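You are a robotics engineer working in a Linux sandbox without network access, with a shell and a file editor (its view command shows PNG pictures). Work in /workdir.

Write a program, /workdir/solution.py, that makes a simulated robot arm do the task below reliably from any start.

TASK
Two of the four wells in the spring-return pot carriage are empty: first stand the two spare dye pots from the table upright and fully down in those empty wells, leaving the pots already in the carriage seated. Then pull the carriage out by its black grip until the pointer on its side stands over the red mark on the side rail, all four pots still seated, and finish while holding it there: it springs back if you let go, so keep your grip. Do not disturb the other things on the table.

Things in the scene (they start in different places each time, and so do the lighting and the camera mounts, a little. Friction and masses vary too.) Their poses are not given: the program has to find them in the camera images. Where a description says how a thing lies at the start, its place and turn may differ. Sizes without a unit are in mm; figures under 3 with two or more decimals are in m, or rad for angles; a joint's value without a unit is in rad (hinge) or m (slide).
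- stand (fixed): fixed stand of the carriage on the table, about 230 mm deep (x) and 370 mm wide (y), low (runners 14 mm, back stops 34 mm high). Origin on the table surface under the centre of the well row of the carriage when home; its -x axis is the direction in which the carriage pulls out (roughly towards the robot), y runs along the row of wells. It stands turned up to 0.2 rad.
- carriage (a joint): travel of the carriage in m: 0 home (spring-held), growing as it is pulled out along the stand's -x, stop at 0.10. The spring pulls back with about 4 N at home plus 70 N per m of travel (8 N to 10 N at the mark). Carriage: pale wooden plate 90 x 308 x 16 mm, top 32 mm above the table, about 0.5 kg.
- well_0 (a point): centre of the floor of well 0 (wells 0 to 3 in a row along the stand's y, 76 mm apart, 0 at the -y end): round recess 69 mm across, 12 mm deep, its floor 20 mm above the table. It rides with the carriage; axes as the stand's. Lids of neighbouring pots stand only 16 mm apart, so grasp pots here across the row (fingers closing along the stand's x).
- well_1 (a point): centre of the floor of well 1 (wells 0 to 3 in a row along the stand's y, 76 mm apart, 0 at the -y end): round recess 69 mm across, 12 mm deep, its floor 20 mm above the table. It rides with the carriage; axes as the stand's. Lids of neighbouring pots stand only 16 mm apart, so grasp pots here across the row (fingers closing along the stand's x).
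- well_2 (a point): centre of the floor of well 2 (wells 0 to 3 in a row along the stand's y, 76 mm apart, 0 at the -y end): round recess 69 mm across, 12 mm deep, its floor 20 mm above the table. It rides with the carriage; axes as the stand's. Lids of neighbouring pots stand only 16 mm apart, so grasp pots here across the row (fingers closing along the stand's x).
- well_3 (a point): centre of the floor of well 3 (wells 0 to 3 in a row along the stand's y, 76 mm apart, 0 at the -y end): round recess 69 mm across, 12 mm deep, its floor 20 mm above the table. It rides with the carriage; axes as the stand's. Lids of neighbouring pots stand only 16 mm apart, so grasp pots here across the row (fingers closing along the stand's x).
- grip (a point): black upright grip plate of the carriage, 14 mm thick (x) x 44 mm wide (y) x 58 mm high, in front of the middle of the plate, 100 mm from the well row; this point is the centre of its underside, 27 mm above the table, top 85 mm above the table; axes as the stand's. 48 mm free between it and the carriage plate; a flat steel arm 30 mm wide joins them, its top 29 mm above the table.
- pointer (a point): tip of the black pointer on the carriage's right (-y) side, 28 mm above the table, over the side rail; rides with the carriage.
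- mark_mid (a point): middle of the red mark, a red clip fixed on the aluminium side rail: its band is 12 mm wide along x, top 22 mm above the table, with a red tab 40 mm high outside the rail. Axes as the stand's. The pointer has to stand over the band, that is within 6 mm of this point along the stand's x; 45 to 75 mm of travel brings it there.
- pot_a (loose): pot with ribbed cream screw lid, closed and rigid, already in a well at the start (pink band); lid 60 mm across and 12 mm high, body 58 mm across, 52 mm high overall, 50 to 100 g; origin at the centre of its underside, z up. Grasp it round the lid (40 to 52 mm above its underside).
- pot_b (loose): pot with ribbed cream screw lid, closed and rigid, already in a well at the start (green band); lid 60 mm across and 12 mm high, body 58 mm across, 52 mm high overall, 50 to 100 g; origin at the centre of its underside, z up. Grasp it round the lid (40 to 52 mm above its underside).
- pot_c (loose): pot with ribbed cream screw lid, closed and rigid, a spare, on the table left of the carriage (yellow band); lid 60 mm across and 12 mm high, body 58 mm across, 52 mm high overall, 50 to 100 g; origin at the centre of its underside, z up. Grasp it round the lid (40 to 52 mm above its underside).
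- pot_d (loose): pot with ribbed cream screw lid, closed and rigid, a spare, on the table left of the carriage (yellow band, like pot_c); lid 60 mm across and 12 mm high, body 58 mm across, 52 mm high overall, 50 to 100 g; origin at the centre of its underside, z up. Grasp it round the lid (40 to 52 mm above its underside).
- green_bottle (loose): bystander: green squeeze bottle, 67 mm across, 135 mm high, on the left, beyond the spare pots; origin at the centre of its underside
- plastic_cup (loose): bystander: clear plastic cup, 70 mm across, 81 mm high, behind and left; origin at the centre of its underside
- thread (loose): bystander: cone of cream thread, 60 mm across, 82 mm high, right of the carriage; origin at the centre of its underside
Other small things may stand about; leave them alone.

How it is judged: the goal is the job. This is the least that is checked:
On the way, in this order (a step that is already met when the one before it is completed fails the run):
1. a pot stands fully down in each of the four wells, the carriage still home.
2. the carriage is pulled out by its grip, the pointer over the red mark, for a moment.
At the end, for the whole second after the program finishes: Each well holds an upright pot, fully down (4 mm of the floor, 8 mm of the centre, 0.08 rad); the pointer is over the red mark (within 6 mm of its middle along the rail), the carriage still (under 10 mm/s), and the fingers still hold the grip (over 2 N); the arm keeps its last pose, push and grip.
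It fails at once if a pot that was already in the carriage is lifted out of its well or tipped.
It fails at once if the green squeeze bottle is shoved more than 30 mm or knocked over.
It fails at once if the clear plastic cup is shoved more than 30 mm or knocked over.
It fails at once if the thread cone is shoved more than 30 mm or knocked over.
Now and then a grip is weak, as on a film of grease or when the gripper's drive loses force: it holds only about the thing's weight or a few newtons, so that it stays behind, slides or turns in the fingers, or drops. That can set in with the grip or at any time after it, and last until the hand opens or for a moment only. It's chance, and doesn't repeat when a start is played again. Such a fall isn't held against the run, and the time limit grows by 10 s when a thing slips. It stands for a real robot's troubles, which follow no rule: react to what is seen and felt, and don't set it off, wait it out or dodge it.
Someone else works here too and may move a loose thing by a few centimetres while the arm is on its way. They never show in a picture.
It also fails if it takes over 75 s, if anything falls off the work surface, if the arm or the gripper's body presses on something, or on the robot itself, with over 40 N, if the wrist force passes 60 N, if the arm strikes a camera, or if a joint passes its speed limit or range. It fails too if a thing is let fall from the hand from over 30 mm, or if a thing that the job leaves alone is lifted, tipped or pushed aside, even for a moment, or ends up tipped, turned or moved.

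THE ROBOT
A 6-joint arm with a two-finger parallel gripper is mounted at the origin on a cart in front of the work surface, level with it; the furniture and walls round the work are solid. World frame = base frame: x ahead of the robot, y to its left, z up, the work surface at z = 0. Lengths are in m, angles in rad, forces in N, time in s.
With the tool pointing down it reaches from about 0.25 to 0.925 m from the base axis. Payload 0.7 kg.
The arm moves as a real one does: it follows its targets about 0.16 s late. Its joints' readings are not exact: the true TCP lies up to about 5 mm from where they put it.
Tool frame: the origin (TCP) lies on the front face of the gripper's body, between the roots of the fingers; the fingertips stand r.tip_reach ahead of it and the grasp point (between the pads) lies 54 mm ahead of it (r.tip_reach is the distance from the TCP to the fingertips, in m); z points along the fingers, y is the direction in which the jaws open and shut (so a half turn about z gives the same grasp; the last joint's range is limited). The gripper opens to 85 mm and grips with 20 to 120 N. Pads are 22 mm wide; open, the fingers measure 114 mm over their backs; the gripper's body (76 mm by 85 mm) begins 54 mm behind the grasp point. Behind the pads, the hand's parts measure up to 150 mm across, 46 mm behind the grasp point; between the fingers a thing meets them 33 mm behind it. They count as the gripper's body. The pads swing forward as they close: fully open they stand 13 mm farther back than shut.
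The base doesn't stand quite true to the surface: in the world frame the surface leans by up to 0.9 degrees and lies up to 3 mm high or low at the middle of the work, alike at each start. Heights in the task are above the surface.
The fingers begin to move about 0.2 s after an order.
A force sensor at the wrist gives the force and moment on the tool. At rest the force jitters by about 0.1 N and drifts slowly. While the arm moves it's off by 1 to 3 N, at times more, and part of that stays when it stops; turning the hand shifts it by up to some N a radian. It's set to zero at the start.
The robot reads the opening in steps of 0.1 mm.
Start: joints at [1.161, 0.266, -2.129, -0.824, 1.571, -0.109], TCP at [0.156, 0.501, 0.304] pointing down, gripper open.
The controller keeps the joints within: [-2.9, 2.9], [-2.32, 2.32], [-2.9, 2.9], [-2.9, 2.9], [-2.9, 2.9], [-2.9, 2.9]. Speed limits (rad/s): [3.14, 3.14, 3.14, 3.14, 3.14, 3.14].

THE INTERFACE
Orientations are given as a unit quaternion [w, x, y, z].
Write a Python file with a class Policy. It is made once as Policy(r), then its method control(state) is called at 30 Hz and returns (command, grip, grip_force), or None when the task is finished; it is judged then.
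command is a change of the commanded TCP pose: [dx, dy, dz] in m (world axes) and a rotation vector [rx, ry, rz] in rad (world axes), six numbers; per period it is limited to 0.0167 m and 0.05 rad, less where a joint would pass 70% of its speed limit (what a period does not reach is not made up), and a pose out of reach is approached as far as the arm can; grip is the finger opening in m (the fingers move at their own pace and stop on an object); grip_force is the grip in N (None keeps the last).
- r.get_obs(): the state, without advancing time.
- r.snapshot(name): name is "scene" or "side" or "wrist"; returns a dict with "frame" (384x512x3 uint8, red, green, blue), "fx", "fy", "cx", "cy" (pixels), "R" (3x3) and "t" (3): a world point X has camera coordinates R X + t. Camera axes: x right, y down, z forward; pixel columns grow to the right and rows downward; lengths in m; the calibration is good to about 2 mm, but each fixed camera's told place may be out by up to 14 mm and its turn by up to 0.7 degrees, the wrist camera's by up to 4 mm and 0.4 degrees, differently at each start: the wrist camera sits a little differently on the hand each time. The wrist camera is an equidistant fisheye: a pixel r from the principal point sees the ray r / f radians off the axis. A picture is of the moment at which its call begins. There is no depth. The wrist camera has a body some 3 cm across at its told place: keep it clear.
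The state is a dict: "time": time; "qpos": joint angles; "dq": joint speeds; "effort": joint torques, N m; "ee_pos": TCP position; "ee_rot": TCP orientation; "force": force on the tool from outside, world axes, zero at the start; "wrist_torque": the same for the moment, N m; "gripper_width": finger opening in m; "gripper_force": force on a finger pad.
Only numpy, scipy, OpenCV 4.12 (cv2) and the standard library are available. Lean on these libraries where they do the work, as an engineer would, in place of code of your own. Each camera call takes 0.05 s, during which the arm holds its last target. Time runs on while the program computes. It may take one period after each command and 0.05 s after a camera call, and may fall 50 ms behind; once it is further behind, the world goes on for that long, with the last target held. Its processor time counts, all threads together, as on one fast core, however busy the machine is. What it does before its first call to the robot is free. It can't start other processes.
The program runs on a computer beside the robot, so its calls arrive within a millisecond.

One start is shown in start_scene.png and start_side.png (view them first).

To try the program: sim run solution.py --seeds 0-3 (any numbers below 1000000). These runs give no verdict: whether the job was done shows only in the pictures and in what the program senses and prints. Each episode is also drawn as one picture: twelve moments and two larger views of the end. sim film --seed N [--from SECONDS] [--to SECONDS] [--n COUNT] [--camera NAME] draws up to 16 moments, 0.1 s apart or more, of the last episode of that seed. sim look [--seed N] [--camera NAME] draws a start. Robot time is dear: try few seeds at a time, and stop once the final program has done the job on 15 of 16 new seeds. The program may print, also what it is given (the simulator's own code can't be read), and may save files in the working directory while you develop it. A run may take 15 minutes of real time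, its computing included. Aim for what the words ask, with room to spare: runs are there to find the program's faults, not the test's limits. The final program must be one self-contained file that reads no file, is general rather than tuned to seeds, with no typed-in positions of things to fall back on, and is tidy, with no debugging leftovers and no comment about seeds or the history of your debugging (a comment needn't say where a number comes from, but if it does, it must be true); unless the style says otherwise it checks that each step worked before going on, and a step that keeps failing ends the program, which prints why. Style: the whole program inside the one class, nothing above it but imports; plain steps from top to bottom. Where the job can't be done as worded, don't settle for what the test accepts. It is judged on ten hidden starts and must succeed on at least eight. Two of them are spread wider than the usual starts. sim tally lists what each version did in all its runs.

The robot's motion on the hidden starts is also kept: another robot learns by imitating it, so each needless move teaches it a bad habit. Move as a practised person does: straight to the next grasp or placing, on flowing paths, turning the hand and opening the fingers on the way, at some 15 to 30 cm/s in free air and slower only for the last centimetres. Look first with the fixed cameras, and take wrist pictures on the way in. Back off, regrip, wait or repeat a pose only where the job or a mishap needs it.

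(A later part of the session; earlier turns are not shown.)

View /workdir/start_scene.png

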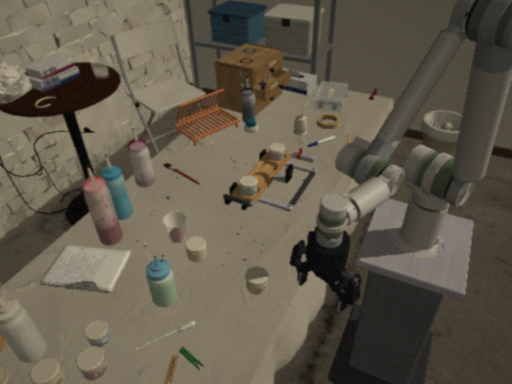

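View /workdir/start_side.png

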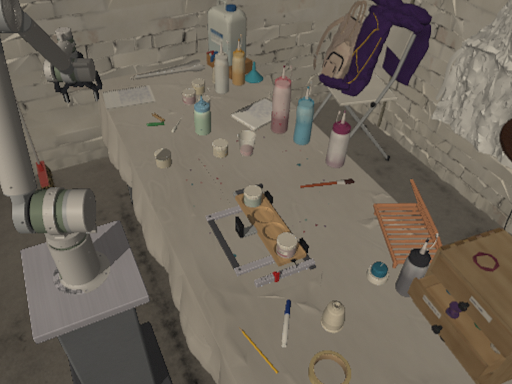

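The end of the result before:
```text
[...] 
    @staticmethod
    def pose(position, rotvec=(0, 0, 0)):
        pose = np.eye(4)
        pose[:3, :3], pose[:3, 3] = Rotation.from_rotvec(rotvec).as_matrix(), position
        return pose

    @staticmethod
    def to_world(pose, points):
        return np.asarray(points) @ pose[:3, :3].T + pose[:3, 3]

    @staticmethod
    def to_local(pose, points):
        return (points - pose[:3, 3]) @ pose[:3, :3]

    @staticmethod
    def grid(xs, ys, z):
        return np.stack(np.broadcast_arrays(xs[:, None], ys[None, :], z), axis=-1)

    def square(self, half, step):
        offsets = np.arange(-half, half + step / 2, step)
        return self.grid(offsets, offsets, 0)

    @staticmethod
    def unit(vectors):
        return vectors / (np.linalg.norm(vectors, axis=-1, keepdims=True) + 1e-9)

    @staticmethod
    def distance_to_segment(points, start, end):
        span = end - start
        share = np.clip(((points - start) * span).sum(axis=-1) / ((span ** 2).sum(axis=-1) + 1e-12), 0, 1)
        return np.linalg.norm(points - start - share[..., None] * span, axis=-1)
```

```bash
cd /workdir && md5sum solution.py && sim run solution.py --seeds 100-103
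```

```text
977e34aeae9440c6a29ca5a5bf1f0ef5  solution.py
seed 100: ran (21.46 s, 0.62 s of it while the program computed)
  peaks (forces smoothed over 0.04 s; joint_speed as a share of its limit): {'wrist_N': 21.05, 'joint_speed': 0.32}
seed 101: ran (21.37 s, 0.57 s of it while the program computed)
  peaks (forces smoothed over 0.04 s; joint_speed as a share of its limit): {'wrist_N': 17.85, 'joint_speed': 0.38}
seed 102: ran (19.2 s, 0.7 s of it while the program computed)
  peaks (forces smoothed over 0.04 s; joint_speed as a share of its limit): {'wrist_N': 20.91, 'joint_speed': 0.31}; upsets: ['pot_c was moved 26 mm at 2.6 s']
seed 103: ran (37.01 s, 1.36 s of it while the program computed)
  peaks (forces smoothed over 0.04 s; joint_speed as a share of its limit): {'wrist_N': 30.27, 'joint_speed': 0.29}; upsets: ['pot_c was moved 18 mm at 2.4 s']
  printed:
    Stopped: could not seat a pot in well 0
seed 100 drawn, picture: /workdir/pics/film_32_100.png
seed 101 drawn, picture: /workdir/pics/film_32_101.png
seed 102 drawn, picture: /workdir/pics/film_32_102.png
seed 103 drawn, picture: /workdir/pics/film_32_103.png
4 run
```

View /workdir/pics/film_32_103.png

```bash
cd /workdir && sim film --seed 103 --from 2 --to 14 --n 16 --camera wrist
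```

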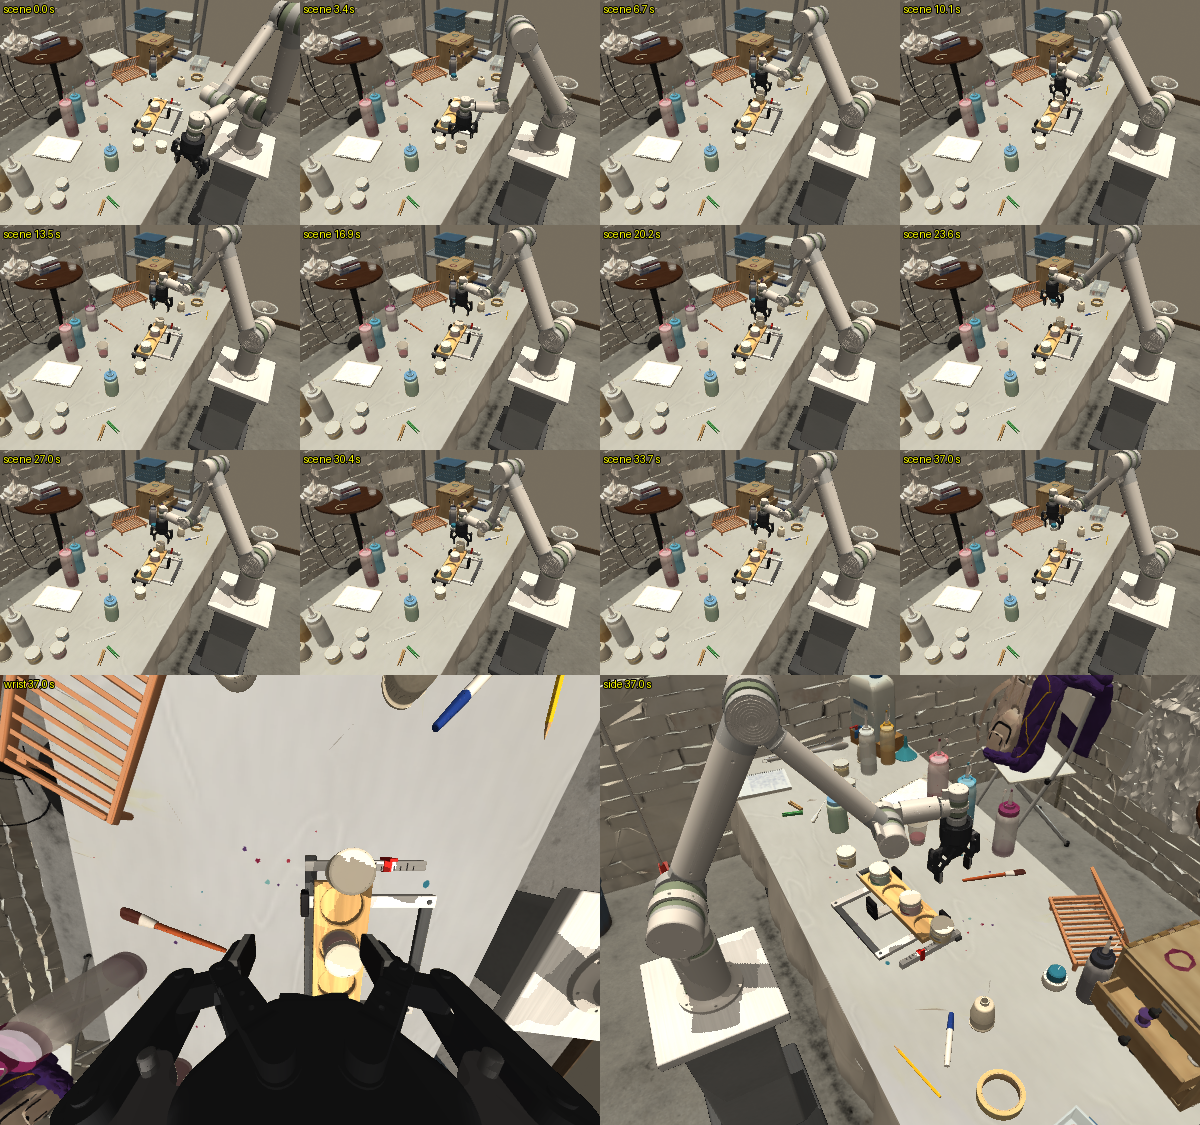

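```text
picture: /workdir/pics/part_0_103.png
```

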